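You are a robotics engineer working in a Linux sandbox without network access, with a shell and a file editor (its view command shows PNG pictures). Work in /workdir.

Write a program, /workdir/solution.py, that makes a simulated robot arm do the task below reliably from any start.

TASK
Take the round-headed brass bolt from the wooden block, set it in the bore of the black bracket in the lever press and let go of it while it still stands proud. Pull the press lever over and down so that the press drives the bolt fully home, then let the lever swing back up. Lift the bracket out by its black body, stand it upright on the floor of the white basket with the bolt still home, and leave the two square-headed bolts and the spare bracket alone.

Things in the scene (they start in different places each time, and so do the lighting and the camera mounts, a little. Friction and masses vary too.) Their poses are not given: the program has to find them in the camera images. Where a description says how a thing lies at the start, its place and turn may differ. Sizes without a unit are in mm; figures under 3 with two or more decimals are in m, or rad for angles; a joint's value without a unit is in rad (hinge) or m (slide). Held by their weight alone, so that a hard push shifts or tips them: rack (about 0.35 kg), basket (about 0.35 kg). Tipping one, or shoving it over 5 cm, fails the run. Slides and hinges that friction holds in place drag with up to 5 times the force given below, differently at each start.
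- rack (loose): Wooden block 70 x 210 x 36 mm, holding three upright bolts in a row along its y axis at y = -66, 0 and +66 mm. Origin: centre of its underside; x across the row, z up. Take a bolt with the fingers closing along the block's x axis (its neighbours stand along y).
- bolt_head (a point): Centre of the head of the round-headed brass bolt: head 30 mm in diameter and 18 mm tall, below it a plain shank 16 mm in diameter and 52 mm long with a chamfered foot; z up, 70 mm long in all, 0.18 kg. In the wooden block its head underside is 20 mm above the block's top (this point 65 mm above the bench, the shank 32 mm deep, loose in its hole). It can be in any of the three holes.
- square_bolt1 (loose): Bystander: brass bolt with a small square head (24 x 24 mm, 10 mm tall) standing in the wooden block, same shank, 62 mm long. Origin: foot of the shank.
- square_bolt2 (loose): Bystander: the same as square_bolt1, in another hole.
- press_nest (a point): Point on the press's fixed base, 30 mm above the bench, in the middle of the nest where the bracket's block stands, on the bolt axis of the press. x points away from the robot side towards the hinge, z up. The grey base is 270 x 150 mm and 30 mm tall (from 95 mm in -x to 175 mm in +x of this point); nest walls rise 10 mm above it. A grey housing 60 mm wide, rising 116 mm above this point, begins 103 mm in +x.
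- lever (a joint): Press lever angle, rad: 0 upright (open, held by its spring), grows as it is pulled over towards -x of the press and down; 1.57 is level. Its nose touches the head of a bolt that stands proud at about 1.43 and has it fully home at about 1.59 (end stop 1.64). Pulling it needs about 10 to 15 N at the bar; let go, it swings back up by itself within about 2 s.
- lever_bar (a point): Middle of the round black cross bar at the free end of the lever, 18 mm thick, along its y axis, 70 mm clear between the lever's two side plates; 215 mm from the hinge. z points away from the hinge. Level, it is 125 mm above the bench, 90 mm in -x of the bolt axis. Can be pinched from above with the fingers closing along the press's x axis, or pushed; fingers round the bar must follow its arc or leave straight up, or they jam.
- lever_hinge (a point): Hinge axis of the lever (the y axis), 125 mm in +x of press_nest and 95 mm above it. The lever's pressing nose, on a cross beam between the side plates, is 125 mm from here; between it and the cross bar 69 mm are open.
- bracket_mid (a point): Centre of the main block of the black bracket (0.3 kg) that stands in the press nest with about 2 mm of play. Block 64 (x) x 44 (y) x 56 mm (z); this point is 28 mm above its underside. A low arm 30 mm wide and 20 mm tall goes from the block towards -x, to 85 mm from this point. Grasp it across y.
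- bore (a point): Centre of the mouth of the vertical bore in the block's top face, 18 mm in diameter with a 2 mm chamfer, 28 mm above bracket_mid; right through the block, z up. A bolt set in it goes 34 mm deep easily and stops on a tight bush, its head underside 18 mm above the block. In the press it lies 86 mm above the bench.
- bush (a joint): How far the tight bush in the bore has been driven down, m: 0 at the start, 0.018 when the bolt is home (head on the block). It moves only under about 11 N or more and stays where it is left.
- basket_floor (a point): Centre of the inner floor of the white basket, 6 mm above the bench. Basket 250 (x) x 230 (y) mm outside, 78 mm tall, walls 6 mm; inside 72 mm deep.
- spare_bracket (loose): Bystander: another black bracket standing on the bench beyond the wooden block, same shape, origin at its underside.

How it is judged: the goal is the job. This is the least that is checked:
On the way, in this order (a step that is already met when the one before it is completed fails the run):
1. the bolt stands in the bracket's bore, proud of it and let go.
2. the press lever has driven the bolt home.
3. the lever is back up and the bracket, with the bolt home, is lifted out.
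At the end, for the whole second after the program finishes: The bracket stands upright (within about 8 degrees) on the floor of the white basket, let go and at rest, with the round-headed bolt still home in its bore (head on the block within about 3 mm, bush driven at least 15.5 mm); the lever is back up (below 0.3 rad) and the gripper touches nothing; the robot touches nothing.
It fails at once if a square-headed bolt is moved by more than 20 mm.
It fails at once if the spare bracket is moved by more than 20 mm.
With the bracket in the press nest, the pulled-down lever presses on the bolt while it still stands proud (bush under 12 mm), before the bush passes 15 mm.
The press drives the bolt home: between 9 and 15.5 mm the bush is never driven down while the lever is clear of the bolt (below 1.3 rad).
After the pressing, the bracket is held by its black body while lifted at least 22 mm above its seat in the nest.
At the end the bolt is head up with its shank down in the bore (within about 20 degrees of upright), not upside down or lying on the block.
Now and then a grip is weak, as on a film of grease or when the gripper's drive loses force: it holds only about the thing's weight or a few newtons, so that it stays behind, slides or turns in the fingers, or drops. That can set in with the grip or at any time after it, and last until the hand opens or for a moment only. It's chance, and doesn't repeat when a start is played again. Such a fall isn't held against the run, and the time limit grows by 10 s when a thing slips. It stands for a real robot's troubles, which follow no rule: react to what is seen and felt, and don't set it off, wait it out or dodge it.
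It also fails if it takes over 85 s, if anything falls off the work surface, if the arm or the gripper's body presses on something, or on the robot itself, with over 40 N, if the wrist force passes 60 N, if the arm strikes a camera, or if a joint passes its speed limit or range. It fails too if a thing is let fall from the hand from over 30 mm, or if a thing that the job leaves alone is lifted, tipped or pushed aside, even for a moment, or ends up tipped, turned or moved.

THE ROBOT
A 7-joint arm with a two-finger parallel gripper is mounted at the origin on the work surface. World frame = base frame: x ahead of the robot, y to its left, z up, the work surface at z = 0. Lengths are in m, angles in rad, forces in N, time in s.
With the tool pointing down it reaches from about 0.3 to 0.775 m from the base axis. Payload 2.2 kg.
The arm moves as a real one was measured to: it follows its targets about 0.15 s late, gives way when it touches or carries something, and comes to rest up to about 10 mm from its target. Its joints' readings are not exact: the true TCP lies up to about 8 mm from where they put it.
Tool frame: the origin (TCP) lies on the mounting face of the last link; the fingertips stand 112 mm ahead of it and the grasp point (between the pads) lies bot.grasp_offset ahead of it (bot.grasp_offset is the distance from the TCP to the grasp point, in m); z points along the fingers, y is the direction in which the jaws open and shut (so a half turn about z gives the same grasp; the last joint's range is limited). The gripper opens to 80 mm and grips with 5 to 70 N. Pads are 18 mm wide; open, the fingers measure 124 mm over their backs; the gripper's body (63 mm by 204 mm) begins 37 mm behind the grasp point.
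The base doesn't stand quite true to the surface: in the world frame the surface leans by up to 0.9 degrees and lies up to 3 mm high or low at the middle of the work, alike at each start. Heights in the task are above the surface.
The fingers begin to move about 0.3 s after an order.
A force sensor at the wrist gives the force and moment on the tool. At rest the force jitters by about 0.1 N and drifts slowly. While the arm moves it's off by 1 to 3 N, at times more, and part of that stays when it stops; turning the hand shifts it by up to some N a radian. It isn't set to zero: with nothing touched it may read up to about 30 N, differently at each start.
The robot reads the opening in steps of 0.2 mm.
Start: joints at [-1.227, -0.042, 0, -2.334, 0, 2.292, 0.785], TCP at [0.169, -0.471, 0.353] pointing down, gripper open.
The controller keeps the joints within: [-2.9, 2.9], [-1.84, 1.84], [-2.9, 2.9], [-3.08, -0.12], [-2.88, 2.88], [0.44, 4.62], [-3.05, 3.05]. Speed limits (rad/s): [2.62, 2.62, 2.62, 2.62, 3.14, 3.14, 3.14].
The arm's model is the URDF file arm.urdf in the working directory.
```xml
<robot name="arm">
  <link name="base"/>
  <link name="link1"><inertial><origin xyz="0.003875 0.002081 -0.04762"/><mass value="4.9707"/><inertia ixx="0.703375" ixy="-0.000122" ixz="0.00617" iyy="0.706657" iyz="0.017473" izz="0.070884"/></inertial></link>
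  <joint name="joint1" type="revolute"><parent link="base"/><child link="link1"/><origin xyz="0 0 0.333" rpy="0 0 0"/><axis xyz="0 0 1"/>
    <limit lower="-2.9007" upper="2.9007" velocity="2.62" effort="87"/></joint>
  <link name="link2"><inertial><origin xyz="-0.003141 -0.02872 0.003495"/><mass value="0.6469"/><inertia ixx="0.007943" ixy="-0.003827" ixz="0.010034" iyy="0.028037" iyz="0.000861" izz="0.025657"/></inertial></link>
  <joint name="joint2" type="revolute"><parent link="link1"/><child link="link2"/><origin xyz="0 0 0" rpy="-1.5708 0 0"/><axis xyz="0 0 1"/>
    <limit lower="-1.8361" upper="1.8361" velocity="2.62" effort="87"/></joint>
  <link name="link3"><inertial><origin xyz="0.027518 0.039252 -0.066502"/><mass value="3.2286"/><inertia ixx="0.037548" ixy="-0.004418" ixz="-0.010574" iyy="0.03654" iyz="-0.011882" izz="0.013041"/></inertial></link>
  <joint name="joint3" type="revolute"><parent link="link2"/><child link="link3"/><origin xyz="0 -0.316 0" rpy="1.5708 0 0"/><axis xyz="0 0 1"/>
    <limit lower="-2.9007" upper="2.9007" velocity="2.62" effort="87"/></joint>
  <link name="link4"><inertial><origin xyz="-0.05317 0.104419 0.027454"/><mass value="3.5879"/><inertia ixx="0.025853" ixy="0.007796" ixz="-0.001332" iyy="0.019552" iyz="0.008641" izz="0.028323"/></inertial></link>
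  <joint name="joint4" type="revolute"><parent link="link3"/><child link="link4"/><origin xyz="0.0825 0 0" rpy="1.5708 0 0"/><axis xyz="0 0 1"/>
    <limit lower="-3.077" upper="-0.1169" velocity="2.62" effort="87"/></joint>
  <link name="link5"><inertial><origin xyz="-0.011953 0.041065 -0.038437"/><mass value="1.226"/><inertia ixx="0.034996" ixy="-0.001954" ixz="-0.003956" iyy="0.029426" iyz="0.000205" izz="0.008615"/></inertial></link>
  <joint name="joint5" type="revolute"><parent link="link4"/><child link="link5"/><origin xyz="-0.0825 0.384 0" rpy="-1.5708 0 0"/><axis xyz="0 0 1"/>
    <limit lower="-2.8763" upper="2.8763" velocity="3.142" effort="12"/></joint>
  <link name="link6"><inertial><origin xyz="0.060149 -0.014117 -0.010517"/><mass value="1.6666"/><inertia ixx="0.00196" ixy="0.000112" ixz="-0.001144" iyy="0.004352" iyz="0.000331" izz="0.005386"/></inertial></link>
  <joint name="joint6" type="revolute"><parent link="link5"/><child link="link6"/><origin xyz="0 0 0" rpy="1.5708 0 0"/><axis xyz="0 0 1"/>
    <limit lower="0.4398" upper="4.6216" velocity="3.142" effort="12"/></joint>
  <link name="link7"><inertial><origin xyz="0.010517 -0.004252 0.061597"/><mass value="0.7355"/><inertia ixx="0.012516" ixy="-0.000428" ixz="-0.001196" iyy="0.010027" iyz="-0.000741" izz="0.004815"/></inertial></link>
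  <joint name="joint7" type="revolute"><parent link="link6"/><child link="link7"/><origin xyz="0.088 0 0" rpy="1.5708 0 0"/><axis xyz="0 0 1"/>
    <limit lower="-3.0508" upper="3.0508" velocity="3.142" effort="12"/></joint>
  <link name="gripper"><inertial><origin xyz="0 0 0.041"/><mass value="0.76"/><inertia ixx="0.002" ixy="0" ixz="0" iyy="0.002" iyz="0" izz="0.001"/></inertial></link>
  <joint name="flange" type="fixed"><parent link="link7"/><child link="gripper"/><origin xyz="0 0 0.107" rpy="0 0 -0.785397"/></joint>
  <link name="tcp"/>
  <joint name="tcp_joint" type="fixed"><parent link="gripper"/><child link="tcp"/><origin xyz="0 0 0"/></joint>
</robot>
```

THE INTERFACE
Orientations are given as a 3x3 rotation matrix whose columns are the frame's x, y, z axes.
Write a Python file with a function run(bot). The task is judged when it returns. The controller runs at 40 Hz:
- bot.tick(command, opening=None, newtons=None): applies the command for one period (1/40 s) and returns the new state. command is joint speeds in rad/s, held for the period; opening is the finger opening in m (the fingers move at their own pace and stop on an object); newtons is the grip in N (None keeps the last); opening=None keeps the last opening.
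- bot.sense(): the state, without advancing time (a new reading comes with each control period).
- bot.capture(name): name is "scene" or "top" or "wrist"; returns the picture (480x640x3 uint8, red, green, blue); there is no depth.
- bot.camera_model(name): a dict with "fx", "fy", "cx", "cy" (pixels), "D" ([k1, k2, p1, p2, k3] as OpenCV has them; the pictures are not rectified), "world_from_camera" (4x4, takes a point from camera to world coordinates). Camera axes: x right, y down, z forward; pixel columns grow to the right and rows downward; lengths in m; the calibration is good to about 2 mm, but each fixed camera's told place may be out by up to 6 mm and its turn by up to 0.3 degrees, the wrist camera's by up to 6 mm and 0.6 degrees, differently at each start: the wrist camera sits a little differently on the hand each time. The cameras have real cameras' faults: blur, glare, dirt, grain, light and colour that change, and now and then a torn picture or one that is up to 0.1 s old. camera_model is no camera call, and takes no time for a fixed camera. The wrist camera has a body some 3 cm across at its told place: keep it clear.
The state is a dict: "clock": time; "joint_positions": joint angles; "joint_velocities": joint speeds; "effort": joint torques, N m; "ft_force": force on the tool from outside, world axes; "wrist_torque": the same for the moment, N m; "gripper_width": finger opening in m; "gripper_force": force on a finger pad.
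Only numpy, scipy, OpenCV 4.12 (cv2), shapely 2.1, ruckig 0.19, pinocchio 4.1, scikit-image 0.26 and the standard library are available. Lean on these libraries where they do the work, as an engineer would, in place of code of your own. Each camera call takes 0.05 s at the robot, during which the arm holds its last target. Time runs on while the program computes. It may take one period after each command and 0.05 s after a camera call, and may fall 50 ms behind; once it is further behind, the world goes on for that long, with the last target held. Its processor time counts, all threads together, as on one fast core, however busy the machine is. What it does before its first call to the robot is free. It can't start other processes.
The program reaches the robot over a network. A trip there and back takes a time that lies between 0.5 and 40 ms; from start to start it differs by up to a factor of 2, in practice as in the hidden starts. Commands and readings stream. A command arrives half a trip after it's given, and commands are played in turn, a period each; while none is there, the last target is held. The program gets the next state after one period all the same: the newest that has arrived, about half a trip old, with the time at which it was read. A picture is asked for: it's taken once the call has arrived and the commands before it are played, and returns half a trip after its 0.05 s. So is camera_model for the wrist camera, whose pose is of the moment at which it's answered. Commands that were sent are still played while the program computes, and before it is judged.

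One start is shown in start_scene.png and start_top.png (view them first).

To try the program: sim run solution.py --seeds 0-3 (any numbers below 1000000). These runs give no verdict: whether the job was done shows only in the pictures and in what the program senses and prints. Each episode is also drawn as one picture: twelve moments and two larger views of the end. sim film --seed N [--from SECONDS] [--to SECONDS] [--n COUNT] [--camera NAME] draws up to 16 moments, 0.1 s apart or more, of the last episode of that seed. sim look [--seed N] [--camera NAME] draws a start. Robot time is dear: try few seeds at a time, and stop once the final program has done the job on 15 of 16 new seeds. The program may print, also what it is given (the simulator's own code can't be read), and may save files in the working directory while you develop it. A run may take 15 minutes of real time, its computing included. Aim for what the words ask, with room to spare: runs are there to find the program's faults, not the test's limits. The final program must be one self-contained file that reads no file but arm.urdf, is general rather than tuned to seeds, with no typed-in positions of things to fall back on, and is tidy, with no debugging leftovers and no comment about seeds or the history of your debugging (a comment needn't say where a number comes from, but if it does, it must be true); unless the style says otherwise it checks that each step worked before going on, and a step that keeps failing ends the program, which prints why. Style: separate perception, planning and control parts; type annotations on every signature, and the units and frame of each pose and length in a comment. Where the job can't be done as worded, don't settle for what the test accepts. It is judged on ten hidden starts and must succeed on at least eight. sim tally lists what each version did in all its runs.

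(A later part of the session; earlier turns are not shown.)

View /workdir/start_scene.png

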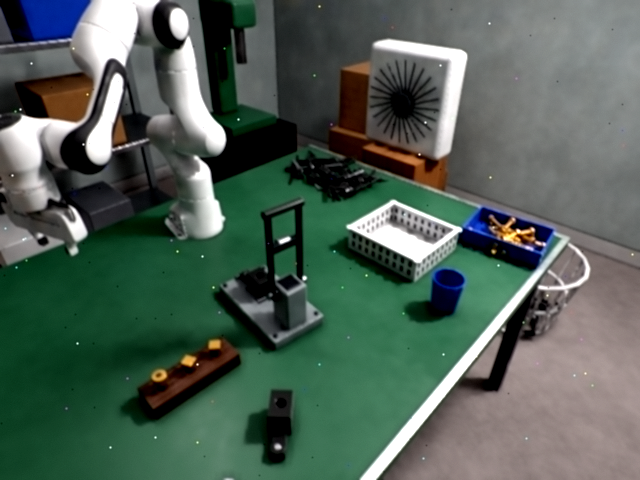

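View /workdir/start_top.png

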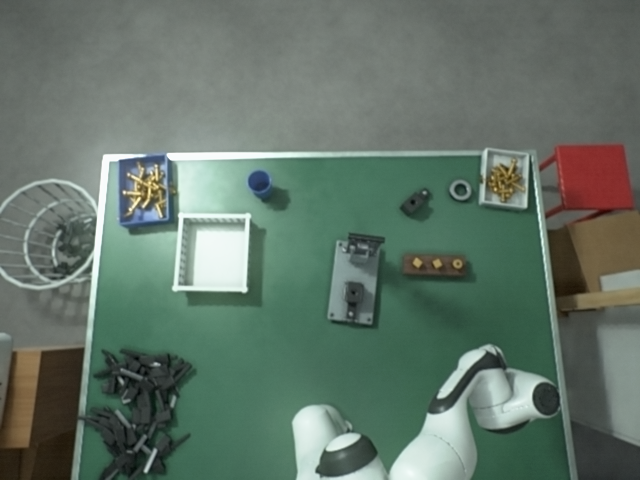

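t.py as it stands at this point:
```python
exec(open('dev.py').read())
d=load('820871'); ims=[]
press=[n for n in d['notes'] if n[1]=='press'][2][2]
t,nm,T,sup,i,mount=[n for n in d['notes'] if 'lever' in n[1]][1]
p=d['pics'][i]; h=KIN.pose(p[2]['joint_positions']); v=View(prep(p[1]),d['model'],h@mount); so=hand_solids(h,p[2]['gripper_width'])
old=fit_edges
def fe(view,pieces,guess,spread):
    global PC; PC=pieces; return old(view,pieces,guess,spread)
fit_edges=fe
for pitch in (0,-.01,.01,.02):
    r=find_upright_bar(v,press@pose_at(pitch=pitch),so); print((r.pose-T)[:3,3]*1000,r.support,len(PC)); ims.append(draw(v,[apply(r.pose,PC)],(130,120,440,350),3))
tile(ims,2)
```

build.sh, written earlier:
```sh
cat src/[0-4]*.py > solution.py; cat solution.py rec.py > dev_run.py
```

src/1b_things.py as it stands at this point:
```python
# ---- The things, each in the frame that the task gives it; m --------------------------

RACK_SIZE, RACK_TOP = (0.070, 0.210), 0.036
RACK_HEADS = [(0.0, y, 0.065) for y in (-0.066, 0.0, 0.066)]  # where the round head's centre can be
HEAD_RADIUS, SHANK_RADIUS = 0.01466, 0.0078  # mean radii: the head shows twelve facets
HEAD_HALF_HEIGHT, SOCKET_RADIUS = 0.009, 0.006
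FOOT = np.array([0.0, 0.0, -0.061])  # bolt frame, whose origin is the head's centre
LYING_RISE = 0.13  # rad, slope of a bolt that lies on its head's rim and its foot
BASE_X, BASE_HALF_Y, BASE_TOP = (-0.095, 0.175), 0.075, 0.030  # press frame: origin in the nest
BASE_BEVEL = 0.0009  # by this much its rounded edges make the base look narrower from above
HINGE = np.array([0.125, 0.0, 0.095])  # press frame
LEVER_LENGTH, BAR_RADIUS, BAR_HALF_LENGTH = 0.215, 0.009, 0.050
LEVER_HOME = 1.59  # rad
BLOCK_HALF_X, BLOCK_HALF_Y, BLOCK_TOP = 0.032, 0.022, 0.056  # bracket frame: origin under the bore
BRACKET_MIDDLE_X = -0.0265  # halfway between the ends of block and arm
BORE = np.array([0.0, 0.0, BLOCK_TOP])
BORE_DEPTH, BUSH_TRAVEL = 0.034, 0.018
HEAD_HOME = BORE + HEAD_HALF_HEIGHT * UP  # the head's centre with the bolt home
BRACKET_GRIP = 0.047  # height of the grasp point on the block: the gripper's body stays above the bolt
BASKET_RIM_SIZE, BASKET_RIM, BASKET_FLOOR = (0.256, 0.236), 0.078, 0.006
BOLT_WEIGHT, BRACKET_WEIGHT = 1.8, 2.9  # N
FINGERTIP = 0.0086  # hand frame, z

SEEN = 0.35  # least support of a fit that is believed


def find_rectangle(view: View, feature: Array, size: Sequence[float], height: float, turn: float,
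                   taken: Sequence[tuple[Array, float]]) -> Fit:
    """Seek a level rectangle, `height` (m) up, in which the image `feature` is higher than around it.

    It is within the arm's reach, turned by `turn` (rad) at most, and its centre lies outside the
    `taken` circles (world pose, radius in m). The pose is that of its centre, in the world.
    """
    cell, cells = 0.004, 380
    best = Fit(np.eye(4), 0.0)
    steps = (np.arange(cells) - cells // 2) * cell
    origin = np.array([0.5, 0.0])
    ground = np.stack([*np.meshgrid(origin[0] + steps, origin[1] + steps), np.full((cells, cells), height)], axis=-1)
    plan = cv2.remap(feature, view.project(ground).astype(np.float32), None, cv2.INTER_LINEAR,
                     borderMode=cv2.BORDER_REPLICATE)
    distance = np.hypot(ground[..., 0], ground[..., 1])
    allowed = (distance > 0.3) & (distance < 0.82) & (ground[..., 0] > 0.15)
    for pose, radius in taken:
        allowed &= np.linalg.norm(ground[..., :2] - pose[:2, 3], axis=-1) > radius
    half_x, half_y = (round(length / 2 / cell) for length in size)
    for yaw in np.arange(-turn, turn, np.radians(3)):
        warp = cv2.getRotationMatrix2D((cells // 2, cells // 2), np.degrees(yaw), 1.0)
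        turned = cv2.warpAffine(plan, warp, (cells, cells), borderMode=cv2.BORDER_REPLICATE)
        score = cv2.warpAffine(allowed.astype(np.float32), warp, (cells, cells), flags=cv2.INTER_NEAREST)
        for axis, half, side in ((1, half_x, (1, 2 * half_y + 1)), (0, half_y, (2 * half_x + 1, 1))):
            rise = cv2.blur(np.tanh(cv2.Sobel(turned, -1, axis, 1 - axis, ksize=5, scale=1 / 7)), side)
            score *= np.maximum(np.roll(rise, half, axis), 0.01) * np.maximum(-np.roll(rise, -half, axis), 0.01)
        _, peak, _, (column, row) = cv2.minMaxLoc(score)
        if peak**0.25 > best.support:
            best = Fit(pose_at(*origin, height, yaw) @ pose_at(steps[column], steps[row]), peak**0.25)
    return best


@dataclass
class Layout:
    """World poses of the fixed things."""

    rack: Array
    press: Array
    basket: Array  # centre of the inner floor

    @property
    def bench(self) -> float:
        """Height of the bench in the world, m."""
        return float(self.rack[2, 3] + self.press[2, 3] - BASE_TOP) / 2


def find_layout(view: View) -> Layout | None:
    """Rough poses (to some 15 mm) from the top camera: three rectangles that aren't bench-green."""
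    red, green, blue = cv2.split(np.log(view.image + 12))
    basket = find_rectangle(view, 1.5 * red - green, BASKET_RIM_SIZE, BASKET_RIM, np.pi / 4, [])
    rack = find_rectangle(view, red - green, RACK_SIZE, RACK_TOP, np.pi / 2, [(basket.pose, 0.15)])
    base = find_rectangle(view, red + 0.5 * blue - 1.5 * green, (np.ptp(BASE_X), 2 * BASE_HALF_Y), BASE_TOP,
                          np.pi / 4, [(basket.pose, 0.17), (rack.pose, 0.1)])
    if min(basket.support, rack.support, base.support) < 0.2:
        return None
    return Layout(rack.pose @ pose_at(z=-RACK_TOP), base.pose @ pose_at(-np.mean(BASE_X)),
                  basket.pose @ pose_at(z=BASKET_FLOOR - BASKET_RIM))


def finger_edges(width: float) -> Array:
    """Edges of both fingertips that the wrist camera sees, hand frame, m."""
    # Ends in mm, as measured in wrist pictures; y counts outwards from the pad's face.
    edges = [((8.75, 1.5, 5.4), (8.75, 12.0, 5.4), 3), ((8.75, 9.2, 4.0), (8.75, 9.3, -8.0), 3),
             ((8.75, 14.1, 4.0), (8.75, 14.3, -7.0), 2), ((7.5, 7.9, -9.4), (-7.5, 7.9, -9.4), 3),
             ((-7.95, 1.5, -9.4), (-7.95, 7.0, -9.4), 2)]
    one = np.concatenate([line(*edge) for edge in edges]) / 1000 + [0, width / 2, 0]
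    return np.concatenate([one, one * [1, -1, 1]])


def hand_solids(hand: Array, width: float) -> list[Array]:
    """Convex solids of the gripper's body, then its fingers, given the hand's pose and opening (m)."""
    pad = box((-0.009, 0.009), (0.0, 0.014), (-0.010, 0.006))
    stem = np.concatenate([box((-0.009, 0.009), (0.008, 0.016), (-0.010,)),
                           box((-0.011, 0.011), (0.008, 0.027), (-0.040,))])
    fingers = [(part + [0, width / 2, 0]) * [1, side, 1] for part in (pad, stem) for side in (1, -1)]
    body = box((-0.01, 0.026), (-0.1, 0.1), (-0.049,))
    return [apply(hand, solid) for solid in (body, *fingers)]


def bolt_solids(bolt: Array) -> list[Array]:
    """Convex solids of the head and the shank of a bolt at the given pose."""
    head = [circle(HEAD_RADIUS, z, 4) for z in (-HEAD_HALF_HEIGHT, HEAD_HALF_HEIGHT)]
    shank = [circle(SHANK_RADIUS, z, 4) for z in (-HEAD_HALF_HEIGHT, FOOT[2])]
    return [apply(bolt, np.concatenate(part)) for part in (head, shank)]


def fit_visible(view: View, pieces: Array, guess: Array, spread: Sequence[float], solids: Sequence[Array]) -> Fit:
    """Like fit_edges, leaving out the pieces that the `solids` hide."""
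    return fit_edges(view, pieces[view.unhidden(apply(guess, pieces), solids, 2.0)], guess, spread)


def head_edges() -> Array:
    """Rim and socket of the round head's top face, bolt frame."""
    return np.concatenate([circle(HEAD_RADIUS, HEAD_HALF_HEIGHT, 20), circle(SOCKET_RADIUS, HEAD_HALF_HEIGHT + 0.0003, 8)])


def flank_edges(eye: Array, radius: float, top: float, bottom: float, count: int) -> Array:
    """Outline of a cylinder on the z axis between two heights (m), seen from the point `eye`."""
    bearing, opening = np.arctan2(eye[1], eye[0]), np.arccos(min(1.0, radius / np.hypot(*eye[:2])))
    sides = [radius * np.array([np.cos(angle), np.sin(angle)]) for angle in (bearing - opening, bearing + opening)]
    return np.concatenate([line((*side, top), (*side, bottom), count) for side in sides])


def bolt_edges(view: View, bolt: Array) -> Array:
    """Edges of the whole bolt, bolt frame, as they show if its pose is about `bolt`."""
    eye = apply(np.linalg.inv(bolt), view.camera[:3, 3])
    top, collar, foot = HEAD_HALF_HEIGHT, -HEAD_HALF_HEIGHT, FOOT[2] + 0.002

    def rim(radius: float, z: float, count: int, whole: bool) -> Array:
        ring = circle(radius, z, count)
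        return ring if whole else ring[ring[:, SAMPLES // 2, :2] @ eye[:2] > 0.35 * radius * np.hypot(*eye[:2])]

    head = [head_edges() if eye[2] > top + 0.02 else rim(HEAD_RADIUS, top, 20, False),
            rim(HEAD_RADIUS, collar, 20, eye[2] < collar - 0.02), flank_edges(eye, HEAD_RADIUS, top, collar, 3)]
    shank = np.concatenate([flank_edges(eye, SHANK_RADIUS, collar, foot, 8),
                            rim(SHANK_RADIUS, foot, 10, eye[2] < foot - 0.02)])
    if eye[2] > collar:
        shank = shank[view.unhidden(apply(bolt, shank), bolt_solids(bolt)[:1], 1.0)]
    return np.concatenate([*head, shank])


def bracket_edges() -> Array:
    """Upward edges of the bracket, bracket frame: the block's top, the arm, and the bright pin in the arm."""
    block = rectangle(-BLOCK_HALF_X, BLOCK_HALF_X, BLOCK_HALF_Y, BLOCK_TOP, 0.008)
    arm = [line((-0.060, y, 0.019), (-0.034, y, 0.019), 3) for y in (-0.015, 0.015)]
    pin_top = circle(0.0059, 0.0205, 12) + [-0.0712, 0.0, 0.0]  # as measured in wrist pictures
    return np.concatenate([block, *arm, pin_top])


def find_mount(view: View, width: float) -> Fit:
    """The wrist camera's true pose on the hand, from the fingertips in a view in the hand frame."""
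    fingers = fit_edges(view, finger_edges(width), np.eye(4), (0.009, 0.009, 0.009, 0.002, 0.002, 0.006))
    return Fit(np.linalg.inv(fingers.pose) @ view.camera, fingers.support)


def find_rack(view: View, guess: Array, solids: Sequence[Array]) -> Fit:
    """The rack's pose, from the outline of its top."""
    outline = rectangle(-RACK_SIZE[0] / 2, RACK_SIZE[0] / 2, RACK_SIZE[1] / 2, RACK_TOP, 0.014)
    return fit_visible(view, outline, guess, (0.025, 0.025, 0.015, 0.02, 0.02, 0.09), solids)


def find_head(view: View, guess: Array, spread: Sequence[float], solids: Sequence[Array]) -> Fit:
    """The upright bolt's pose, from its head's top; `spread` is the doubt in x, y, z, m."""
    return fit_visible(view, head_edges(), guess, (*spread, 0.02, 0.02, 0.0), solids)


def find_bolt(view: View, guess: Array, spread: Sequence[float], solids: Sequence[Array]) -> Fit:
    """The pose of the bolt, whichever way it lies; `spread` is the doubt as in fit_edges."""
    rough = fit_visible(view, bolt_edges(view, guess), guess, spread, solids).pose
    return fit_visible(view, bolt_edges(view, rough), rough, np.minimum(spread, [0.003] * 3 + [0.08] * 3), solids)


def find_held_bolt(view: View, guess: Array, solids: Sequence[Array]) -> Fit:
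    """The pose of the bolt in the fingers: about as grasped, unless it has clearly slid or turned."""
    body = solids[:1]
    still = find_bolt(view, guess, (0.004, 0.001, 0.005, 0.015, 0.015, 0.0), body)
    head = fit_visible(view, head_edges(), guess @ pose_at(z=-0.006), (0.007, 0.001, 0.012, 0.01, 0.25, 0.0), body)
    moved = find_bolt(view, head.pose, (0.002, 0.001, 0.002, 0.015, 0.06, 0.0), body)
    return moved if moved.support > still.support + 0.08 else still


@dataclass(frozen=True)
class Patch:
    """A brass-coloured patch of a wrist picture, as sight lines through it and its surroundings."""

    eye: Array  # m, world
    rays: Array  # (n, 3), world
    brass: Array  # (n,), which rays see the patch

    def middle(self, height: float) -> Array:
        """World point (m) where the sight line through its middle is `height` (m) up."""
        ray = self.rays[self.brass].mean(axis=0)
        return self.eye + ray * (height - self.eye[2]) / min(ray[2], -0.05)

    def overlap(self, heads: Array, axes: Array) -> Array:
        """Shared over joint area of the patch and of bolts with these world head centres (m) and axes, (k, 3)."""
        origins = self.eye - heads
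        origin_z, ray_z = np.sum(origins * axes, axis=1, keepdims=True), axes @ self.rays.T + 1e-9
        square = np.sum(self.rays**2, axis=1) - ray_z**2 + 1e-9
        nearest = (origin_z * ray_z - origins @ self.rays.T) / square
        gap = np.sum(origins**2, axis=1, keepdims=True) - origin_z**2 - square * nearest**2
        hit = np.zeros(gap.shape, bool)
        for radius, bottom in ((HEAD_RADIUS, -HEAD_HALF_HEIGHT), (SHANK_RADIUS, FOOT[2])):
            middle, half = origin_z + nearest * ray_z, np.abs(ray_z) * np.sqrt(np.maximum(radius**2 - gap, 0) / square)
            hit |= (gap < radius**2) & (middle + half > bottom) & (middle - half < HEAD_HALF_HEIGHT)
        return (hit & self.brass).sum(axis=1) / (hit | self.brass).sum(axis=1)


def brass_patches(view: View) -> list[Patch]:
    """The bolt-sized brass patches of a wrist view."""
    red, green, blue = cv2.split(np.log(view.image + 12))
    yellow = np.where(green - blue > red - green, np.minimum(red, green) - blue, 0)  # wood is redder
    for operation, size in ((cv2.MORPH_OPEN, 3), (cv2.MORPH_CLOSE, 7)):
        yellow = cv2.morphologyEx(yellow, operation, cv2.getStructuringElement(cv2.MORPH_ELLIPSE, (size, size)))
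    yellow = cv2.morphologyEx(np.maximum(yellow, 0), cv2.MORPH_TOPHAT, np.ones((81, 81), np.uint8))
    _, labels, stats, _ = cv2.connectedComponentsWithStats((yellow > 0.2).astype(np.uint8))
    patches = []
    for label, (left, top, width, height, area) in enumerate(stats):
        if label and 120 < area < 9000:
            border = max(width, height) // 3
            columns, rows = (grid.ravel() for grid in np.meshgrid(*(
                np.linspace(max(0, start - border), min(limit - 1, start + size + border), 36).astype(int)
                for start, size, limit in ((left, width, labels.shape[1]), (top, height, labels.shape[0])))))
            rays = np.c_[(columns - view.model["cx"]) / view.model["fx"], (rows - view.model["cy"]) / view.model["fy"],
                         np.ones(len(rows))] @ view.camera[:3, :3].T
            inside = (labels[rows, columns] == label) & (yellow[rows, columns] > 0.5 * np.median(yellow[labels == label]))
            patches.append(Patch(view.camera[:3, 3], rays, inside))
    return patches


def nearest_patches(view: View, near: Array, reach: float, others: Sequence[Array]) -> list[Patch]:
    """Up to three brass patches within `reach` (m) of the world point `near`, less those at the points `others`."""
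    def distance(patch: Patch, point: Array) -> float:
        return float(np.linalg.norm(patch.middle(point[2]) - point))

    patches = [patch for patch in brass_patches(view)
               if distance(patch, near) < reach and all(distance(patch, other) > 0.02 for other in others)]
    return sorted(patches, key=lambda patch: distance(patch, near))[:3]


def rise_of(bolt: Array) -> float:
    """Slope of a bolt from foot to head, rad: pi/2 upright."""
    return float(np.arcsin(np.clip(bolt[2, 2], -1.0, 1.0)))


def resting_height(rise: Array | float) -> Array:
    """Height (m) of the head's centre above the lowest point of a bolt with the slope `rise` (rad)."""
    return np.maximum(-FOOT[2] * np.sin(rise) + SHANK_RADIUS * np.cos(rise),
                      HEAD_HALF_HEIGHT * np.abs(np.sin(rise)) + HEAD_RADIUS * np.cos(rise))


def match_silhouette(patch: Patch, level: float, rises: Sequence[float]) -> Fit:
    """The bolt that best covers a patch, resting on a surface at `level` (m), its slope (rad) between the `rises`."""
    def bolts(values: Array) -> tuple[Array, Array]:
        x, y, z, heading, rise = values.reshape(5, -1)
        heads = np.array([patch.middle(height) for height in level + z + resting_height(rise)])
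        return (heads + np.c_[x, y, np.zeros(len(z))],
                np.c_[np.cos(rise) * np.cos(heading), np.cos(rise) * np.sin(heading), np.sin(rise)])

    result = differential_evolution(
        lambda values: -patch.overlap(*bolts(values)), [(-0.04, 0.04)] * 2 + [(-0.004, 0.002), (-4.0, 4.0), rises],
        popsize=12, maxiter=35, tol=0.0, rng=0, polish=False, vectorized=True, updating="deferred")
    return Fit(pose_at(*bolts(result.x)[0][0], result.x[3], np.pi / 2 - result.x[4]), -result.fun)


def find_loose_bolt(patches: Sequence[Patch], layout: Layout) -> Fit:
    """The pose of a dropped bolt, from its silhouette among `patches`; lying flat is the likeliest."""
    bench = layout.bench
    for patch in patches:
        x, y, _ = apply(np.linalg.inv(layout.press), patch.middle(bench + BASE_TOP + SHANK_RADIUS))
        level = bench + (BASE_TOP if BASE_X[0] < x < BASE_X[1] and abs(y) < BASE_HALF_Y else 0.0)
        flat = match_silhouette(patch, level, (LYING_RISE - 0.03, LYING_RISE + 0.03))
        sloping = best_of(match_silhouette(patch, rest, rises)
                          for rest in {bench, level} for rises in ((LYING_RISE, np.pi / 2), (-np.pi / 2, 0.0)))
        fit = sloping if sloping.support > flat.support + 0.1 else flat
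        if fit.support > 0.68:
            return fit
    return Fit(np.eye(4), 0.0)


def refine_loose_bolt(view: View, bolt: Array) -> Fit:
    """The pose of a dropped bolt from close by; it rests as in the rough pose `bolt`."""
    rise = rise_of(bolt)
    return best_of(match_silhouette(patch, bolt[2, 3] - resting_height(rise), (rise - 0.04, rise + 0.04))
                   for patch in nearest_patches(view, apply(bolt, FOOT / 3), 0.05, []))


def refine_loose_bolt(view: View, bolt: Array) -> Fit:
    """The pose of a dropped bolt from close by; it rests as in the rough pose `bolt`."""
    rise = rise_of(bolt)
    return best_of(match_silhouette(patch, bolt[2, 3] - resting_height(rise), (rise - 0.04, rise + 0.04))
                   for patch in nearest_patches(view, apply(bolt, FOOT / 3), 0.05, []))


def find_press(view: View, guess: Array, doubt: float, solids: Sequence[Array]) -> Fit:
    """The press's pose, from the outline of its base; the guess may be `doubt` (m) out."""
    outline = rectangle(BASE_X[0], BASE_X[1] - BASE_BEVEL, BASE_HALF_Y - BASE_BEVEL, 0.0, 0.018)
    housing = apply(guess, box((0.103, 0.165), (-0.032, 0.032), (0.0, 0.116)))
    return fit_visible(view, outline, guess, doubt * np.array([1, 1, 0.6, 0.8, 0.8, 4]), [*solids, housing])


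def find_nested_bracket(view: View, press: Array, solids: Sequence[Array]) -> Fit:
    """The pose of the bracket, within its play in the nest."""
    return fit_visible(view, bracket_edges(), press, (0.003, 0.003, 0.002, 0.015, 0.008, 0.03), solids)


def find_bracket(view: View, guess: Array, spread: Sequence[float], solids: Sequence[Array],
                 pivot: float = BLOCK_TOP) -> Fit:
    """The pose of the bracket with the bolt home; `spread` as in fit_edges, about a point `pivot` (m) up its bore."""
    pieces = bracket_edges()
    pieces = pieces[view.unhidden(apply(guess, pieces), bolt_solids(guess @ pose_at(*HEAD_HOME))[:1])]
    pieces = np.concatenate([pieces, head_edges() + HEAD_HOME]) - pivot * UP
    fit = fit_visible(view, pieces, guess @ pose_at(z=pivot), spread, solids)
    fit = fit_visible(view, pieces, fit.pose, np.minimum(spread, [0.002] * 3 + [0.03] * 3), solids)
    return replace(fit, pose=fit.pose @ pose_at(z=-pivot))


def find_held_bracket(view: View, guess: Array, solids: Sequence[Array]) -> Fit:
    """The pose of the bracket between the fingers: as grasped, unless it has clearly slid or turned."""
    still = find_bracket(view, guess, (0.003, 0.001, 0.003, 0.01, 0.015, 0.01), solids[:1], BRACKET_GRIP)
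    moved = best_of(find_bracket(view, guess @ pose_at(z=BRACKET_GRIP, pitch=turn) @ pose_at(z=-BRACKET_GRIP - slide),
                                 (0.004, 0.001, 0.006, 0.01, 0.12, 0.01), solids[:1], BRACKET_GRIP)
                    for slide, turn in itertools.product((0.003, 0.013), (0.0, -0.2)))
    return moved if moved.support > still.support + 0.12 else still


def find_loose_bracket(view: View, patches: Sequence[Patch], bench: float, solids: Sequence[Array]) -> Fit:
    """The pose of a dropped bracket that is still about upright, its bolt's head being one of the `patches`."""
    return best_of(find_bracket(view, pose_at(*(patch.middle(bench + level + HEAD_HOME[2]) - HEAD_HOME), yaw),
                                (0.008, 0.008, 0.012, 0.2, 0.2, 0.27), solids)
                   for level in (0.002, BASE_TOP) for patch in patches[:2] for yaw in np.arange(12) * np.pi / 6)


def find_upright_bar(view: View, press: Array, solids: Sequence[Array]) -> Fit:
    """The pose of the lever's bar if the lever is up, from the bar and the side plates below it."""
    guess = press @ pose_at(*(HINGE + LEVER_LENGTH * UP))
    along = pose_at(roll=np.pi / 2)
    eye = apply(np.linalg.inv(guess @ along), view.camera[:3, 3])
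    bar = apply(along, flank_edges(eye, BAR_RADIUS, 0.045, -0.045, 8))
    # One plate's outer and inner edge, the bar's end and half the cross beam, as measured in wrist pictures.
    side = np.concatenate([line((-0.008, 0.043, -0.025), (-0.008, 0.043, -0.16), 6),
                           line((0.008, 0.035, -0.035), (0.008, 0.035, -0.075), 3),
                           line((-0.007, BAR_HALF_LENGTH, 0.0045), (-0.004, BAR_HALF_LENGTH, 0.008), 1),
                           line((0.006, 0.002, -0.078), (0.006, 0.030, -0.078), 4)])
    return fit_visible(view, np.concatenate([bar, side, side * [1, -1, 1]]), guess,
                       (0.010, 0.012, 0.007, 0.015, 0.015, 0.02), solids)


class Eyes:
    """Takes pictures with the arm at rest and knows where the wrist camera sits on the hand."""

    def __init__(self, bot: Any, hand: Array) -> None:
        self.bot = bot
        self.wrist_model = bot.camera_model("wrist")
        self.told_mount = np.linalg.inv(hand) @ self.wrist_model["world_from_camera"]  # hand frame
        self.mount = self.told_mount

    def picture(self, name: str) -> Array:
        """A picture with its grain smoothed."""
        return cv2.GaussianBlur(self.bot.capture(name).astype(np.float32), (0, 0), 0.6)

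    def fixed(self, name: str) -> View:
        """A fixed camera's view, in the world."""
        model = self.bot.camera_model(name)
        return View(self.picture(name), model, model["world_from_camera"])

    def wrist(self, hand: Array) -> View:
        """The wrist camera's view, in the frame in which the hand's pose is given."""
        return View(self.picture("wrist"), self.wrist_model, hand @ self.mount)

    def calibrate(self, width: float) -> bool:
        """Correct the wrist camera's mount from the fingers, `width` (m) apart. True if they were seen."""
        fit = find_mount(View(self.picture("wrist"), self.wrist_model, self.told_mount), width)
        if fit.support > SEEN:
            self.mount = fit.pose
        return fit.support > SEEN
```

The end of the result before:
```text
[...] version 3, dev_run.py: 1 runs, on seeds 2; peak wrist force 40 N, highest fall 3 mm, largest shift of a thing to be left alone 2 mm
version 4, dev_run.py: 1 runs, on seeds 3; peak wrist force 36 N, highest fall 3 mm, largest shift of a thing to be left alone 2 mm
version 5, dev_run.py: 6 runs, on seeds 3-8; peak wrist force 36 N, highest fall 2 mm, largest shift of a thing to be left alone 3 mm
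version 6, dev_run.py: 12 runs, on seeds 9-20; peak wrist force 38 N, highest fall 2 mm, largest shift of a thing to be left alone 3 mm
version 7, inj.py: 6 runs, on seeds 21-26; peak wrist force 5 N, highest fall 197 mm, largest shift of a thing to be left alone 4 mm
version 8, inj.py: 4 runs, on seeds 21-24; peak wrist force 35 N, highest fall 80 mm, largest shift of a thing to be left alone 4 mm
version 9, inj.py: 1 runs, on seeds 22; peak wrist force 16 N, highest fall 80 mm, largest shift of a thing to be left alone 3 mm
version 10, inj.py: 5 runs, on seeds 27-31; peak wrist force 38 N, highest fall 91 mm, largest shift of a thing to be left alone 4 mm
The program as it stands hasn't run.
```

```bash
cd /workdir && python - <<'E'
import re
p='src/1b_things.py'; s=open(p).read()
old='''    return fit_visible(view, np.concatenate([bar, side, side * [1, -1, 1]]), guess,
                       (0.010, 0.012, 0.007, 0.015, 0.015, 0.02), solids)
'''
new='''    return best_of(fit_visible(view, np.concatenate([bar, side, side * [1, -1, 1]]), guess @ pose_at(x),
                               (0.008, 0.012, 0.007, 0.015, 0.015, 0.02), solids) for x in (-0.004, 0.0, 0.004))
'''
assert old in s
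open(p,'w').write(s.replace(old,new))
E
sh build.sh; cat rescore.py; OMP_NUM_THREADS=1 python rescore.py 2>&1 | tail -40
```

```bash
cd /workdir && sim --help; sim run --help; ls -t d | head -50 | tr '\n' ' '; ls
```

```text
exec(open('dev.py').read())
import multiprocessing as mp
def VV(d,i,mount): p=d['pics'][i]; h=KIN.pose(p[2]['joint_positions']); return View(prep(p[1]),d['model'],h@mount),h,hand_solids(h,p[2]['gripper_width'])
def one(f):
    d=load(f); R=[]
    if not d['notes'] or len(d['notes'][0])!=6: return R
    rng=np.random.default_rng(1); press=None; first=True; bolt=np.eye(4)
    def add(k,r,T): R.append((k,f[6:12],t,r.support,np.linalg.norm((r.pose-T)[:3,3])*1000,np.degrees(pin.rpy.matrixToRpy(r.pose[:3,:3]))[1]))
    for t,nm,T,sup,i,mount in d['notes']:
        if nm=='press': continue
        v,h,so=VV(d,i,mount)
        if nm=='the rack':
            rack=T; add('rack',find_rack(v,T@pose_at(*rng.uniform(-.015,.015,2),-.009,rng.uniform(-.04,.04)),so),T)
            m=find_mount(View(v.image,d['model'],d['mount']),.08); add('mount',m,mount)
        if nm=='the round head in the rack':
            F=sorted((find_head(v,rack@pose_at(*p),(.003,.003,.004),so) for p in RACK_HEADS),key=lambda f:-f.support); add('round',F[0],T); add('square',F[1],F[1].pose)
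        if nm=='the round head': add('head',find_head(v,T@pose_at(.002,.002),(.007,.007,.004),so),T)
        if nm=='the bolt in the fingers':
            r=find_held_bolt(v,h@pose_at(roll=np.pi),so); bolt=T; add('held' if sup>.3 else 'held?',Fit(r.pose@pose_at(*FOOT),r.support),T@pose_at(*FOOT))
        if nm=='the bracket in the press':
            s2=so+bolt_solids(bolt if d['pics'][i][2]['gripper_width']<.04 else T@pose_at(z=.074))
            if first: p=find_press(v,pose_at(*(T[:3,3]+np.r_[rng.uniform(-.015,.015,2),-.004]),yaw_of(T)+rng.uniform(-.04,.04)),.025,s2); add('press1',p,T); first=False
            else: p=find_press(v,press,.008,s2); add('press',p,T)
            press=p.pose; b=find_nested_bracket(v,press,s2); add('nest',Fit(b.pose@pose_at(*BORE),b.support),T@pose_at(*BORE)); br=b.pose
        if nm=='the bolt in the bore': add('bore' if sup>.42 else 'empty',find_head(v,br@pose_at(z=.074),(.002,.002,.016),so),T)
        if 'lever' in nm: add('lever',find_upright_bar(v,press,so),T)
        if nm=='the bracket in the fingers': add('hbr',find_held_bracket(v,h@np.linalg.inv(hand_at((0,0,.047),np.pi)),so),h@np.linalg.inv(hand_at((0,0,.045),np.pi)))
        if 'basket' in nm: add('basket',find_bracket(v,T@pose_at(.003,.002),(.01,.01,.01,.06,.06,.1),so),T)
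    return R
with mp.Pool(4) as P: R=sum(P.map(one,sorted(glob.glob('d/log*'))),[])
for k in dict.fromkeys(r[0] for r in R):
    X=[r for r in R if r[0]==k]; A=np.array([r[3:] for r in X])
    print('%-7s n%3d'%(k,len(X)),'sup',np.percentile(A[:,0],[0,10,50,100]),'err',np.percentile(A[:,1],[50,90,100]),'pitch',np.percentile(A[:,2],[0,10,50,90,100]),[(r[1],round(r[2],1),round(float(r[4]),1)) for r in sorted(X,key=lambda r:-r[4])[:2]])
rack    n 29 sup [0.61 0.7  0.82 0.95] err [0.24 1.   1.32] pitch [-0.76 -0.49 -0.08  0.57  0.8 ] [('817114', 2.4, 1.3), ('578923', 2.3, 1.2)]
mount   n 29 sup [0.71 0.74 0.8  0.87] err [0.09 0.13 0.17] pitch [-0.08 -0.06 -0.03  0.02  0.04] [('623081', 2.5, 0.2), ('577230', 2.3, 0.1)]
round   n 29 sup [0.53 0.6  0.77 0.89] err [0.3  0.76 1.03] pitch [-0.63 -0.43 -0.11  0.28  0.52] [('817651', 2.4, 1.0), ('890532', 2.6, 0.9)]
square  n 29 sup [0.15 0.17 0.2  0.27] err [0. 0. 0.] pitch [-0.52 -0.47 -0.13  0.35  0.61] [('539167', 2.8, 0.0), ('577230', 2.5, 0.0)]
head    n 31 sup [0.47 0.59 0.73 0.88] err [0.25 0.74 1.15] pitch [-1.33 -0.65  0.05  0.61  0.99] [('617740', 3.8, 1.2), ('790406', 3.5, 0.9)]
held    n 51 sup [0.36 0.48 0.54 0.61] err [0.22 0.62 1.77] pitch [-2.13 -0.58  0.3   0.98  1.68] [('816936', 9.7, 1.8), ('816936', 8.4, 0.9)]
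press1  n 27 sup [0.57 0.65 0.76 0.95] err [1.7  2.57 2.98] pitch [-1.55 -1.06 -0.52  0.51  1.01] [('817651', 8.6, 3.0), ('812190', 9.3, 2.8)]
nest    n104 sup [0.53 0.61 0.69 0.89] err [0.19 0.41 1.94] pitch [-1.44 -0.97 -0.52  0.53  1.08] [('578923', 9.5, 1.9), ('817114', 13.6, 1.6)]
press   n 77 sup [0.49 0.63 0.75 0.92] err [1.72 2.72 3.38] pitch [-1.58 -1.05 -0.61  0.53  0.87] [('539167', 25.8, 3.4), ('867005', 48.1, 3.3)]
bore    n 50 sup [0.6  0.65 0.76 0.91] err [0.17 0.31 0.65] pitch [-1.   -0.8  -0.36  0.31  1.24] [('676506', 13.1, 0.6), ('676506', 25.4, 0.6)]
lever   n 50 sup [0.59 0.65 0.69 0.81] err [0.39 0.75 8.07] pitch [-1.15 -0.49  0.07  0.44  0.85] [('617740', 15.9, 8.1), ('787970', 14.9, 1.5)]
hbr     n 53 sup [0.29 0.36 0.46 0.59] err [ 2.3   3.72 16.27] pitch [-3.89 -1.72 -0.51  1.15  1.71] [('702955', 28.6, 16.3), ('738606', 32.7, 13.7)]
basket  n 23 sup [0.6  0.67 0.76 0.81] err [0.21 0.35 1.81] pitch [-1.74 -0.77 -0.16  0.73  1.51] [('539167', 35.9, 1.8), ('787970', 44.5, 0.4)]
empty   n  9 sup [0.13 0.17 0.2  0.25] err [0.92 1.96 2.09] pitch [-0.84 -0.8   0.32  0.75  0.91] [('812190', 9.7, 2.1), ('577230', 20.1, 1.9)]
held?   n  8 sup [0.17 0.2  0.24 0.37] err [13.75 23.39 25.91] pitch [-0.79 -0.69  0.3   3.65  8.33] [('909836', 8.5, 25.9), ('909836', 8.6, 22.3)]
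```

```text
usage: sim [-h] {run,look,film,tally} ...

positional arguments:
  {run,look,film,tally}

options:
  -h, --help            show this help message and exit
usage: sim run [-h] [--seeds SEEDS] [--film] program

positional arguments:
  program

options:
  -h, --help     show this help message and exit
  --seeds SEEDS
  --film
log_730615.pkl log_816936.pkl log_623081.pkl log_787970.pkl log_738606.pkl log_577230.pkl log_812190.pkl log_867005.pkl log_790406.pkl log_909836.pkl log_622552.pkl log_890532.pkl log_702955.pkl log_817651.pkl log_897276.pkl log_676506.pkl log_820871.pkl log_617740.pkl log_845404.pkl log_682563.pkl log_756450.pkl log_642818.pkl log_846426.pkl log_851332.pkl log_539167.pkl log_702459.pkl log_817114.pkl log_578923.pkl log_785282.pkl log_743520.pkl log_607105.pkl log_674999.pkl p0.pkl arm.urdf
build.sh
coarse.py
d
dev.py
dev_run.py
ex.py
ex_body.py
fake.py
inj.py
inj.sh
m.png
m0.png
m1.png
m2.png
ov.py
pics
probe.py
r.txt
rec.py
rescore.py
sheet.py
solution.py
src
start_scene.png
start_top.png
t.py
tops
tune.py
wr
```

```bash
cd /workdir && cat dev.py | head -30; cat > t.py <<'E'
exec(open('dev.py').read())
import os
for f in sorted(glob.glob('d/log*'),key=os.path.getmtime)[-24:]:
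    d=load(f); T=d['ticks']
    i=next((k for k,t in enumerate(T) if t[2]==50),None)
    if i is None: continue
    F=np.array([t[3]['ft_force'] for t in T]); P=np.array([KIN.pose(t[3]['joint_positions']) for t in T[i:i+70]])
    R=P[0][:3,:3]; f=(F[i:i+70]-F[i:i+5].mean(0))@R; p=(P[:,:3,3]-P[0,:3,3])@R*1000
    W=np.array([t[3]['gripper_width'] for t in T[i:i+70]])
    k=np.argmax(p[:,2]<-2); e=np.argmax(p[:,2]<-30) or 69
    print(os.path.basename(d and f is not None and 'x'), 'close Fx %5.1f Fy %5.1f'%tuple(f[:k,:2][np.abs(f[:k,:2]).argmax(0),[0,1]]), 'p',p[k-1].round(1),' lift Fx %5.1f Fy %5.1f Fz %5.1f'%tuple(f[k:e][np.abs(f[k:e]).argmax(0),[0,1,2]]),'p',p[e].round(1))
E
python t.py
```

```text
import pickle,glob,sys,time
for f in sorted(glob.glob('src/[0-3]*.py')): exec(open(f).read())
np.set_printoptions(precision=2,suppress=True,linewidth=170)
cv2.setNumThreads(1)
KIN=Kinematics(.1034)
def load(n):
    d=pickle.load(open(n if '/' in n else f'd/log_{n}.pkl','rb')); m=[x for x in d['models'] if x[0]=='wrist'][0]
    d['model']=m[1]; d['mount']=np.linalg.inv(KIN.pose(m[2]['joint_positions']))@m[1]['world_from_camera']
    d['w']=[p for p in d['pics'] if p[0]=='wrist']; return d
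def prep(im): return cv2.GaussianBlur(im.astype(np.float32),(0,0),0.6)
def draw(view,pts,roi=None,S=4,gamma=.6):
    uv=[view.project(p) for p in pts]
    if roi is None:
        a=np.concatenate([u.reshape(-1,2) for u in uv]); lo=np.clip(a.min(0)-15,0,[600,440]).astype(int); hi=np.clip(a.max(0)+15,30,[640,480]).astype(int); roi=(*lo,*hi)
    im=(255*(np.clip(view.image,0,255)/255)**gamma).astype(np.uint8)[roi[1]:roi[3],roi[0]:roi[2],::-1]
    c=cv2.resize(im,None,fx=S,fy=S,interpolation=cv2.INTER_CUBIC)
    for u,col in zip(uv,[(255,0,255),(0,0,255),(255,255,0),(255,0,0)]*9):
        for p in u: cv2.polylines(c,[(((p[1:-1]-roi[:2]+.5)*S-.5)*16).astype(np.int32)],False,col,1,cv2.LINE_AA,4)
    return c
def tile(ims,n,name='m.png'):
    h=max(i.shape[0] for i in ims);w=max(i.shape[1] for i in ims)
    ims=[cv2.copyMakeBorder(i,0,h-i.shape[0],0,w-i.shape[1],0) for i in ims]
    while len(ims)%n: ims.append(ims[0]*0)
    cv2.imwrite(name,np.vstack([np.hstack(ims[i:i+n]) for i in range(0,len(ims),n)]))
x close Fx  -0.3 Fy   0.7 p [ 0.1  1.  -1.2]  lift Fx   0.5 Fy  -1.1 Fz   3.7 p [ -1.6   4.  -30.2]
x close Fx  -0.3 Fy  -0.6 p [ 0.2  1.  -1.6]  lift Fx  -0.4 Fy  -1.0 Fz   3.0 p [  0.2   3.7 -30.7]
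x close Fx   0.7 Fy  -0.5 p [-0.8  0.5 -1.5]  lift Fx   1.3 Fy  -1.5 Fz   3.2 p [ -2.8   1.8 -30.2]
x close Fx  -0.5 Fy  -0.8 p [-1.   0.1 -1.4]  lift Fx   1.1 Fy  -0.8 Fz   3.5 p [ -3.    2.6 -30.5]
x close Fx  -0.2 Fy  -0.6 p [-0.1  0.8 -1.4]  lift Fx   0.4 Fy  -1.4 Fz   3.7 p [ -0.4   3.8 -30.6]
x close Fx   0.3 Fy   0.4 p [-0.9  0.3 -1.5]  lift Fx   1.6 Fy  -0.9 Fz   3.5 p [ -3.1   1.8 -31. ]
x close Fx   0.7 Fy   0.3 p [-0.9  0.1 -1.5]  lift Fx   1.8 Fy  -0.7 Fz   3.4 p [ -3.7   1.1 -30.5]
x close Fx   0.5 Fy  -0.4 p [-1.   0.5 -1.8]  lift Fx   1.1 Fy  -1.2 Fz   2.9 p [ -2.7   3.1 -31.1]
x close Fx   0.6 Fy   0.6 p [-0.7  0.3 -1.3]  lift Fx   0.9 Fy  -1.1 Fz   3.8 p [ -3.2   1.6 -30.4]
x close Fx   0.7 Fy  -0.6 p [-1.1  0.5 -1.9]  lift Fx   1.4 Fy  -1.2 Fz   2.8 p [ -2.7   2.8 -31.2]
x close Fx   0.3 Fy   0.6 p [-0.3  1.  -1.6]  lift Fx   0.9 Fy  -1.3 Fz   2.8 p [ -1.7   3.  -30.5]
x close Fx   0.3 Fy  -0.7 p [-0.7  0.9 -1.7]  lift Fx   0.6 Fy  -1.1 Fz   2.7 p [ -2.    3.3 -31.1]
x close Fx  -0.4 Fy   0.6 p [ 0.4  0.8 -1.3]  lift Fx  -0.5 Fy  -1.9 Fz   3.3 p [ -0.8   3.7 -30.5]
x close Fx   0.4 Fy  -0.6 p [-0.5  0.9 -1.5]  lift Fx   0.9 Fy  -1.7 Fz   3.9 p [ -2.    2.7 -31.5]
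x close Fx   0.5 Fy  -0.6 p [-1.1  0.2 -1.5]  lift Fx   0.9 Fy  -1.2 Fz   2.8 p [ -3.    2.8 -31.1]
x close Fx   0.6 Fy  -0.5 p [-0.9  0.4 -1.9]  lift Fx   0.7 Fy  -1.1 Fz   3.3 p [ -2.2   4.  -31.6]
x close Fx   0.7 Fy   0.9 p [-0.6  0.8 -1.2]  lift Fx   1.3 Fy  -1.1 Fz   3.4 p [ -2.7   3.6 -31.4]
x close Fx   0.2 Fy   0.6 p [ 0.3  1.1 -1.7]  lift Fx   0.6 Fy  -1.1 Fz   2.7 p [  0.1   3.8 -30.9]
x close Fx  -0.2 Fy   0.4 p [-0.3  0.7 -1.3]  lift Fx   0.4 Fy  -0.9 Fz   3.7 p [ -0.2   3.9 -30.4]
x close Fx   0.5 Fy  -0.3 p [-0.1  0.9 -1.9]  lift Fx  -0.7 Fy  -1.2 Fz   2.9 p [  0.3   4.6 -31.6]
x close Fx   0.3 Fy  -1.0 p [-0.5  1.1 -1.9]  lift Fx   1.0 Fy  -1.6 Fz   3.1 p [ -1.1   2.8 -30.9]
x close Fx   0.5 Fy   0.5 p [-0.8  0.8 -1.7]  lift Fx   1.5 Fy  -1.0 Fz   3.4 p [ -2.5   2.2 -31.5]
x close Fx  -0.4 Fy   0.7 p [-0.5  1.4 -1.5]  lift Fx   1.6 Fy  -1.0 Fz   3.3 p [ -2.4   2.4 -31.3]
x close Fx   0.7 Fy  -0.4 p [-0.8  0.8 -1.8]  lift Fx   1.3 Fy  -1.1 Fz   2.5 p [ -2.6   3.2 -31.1]
```

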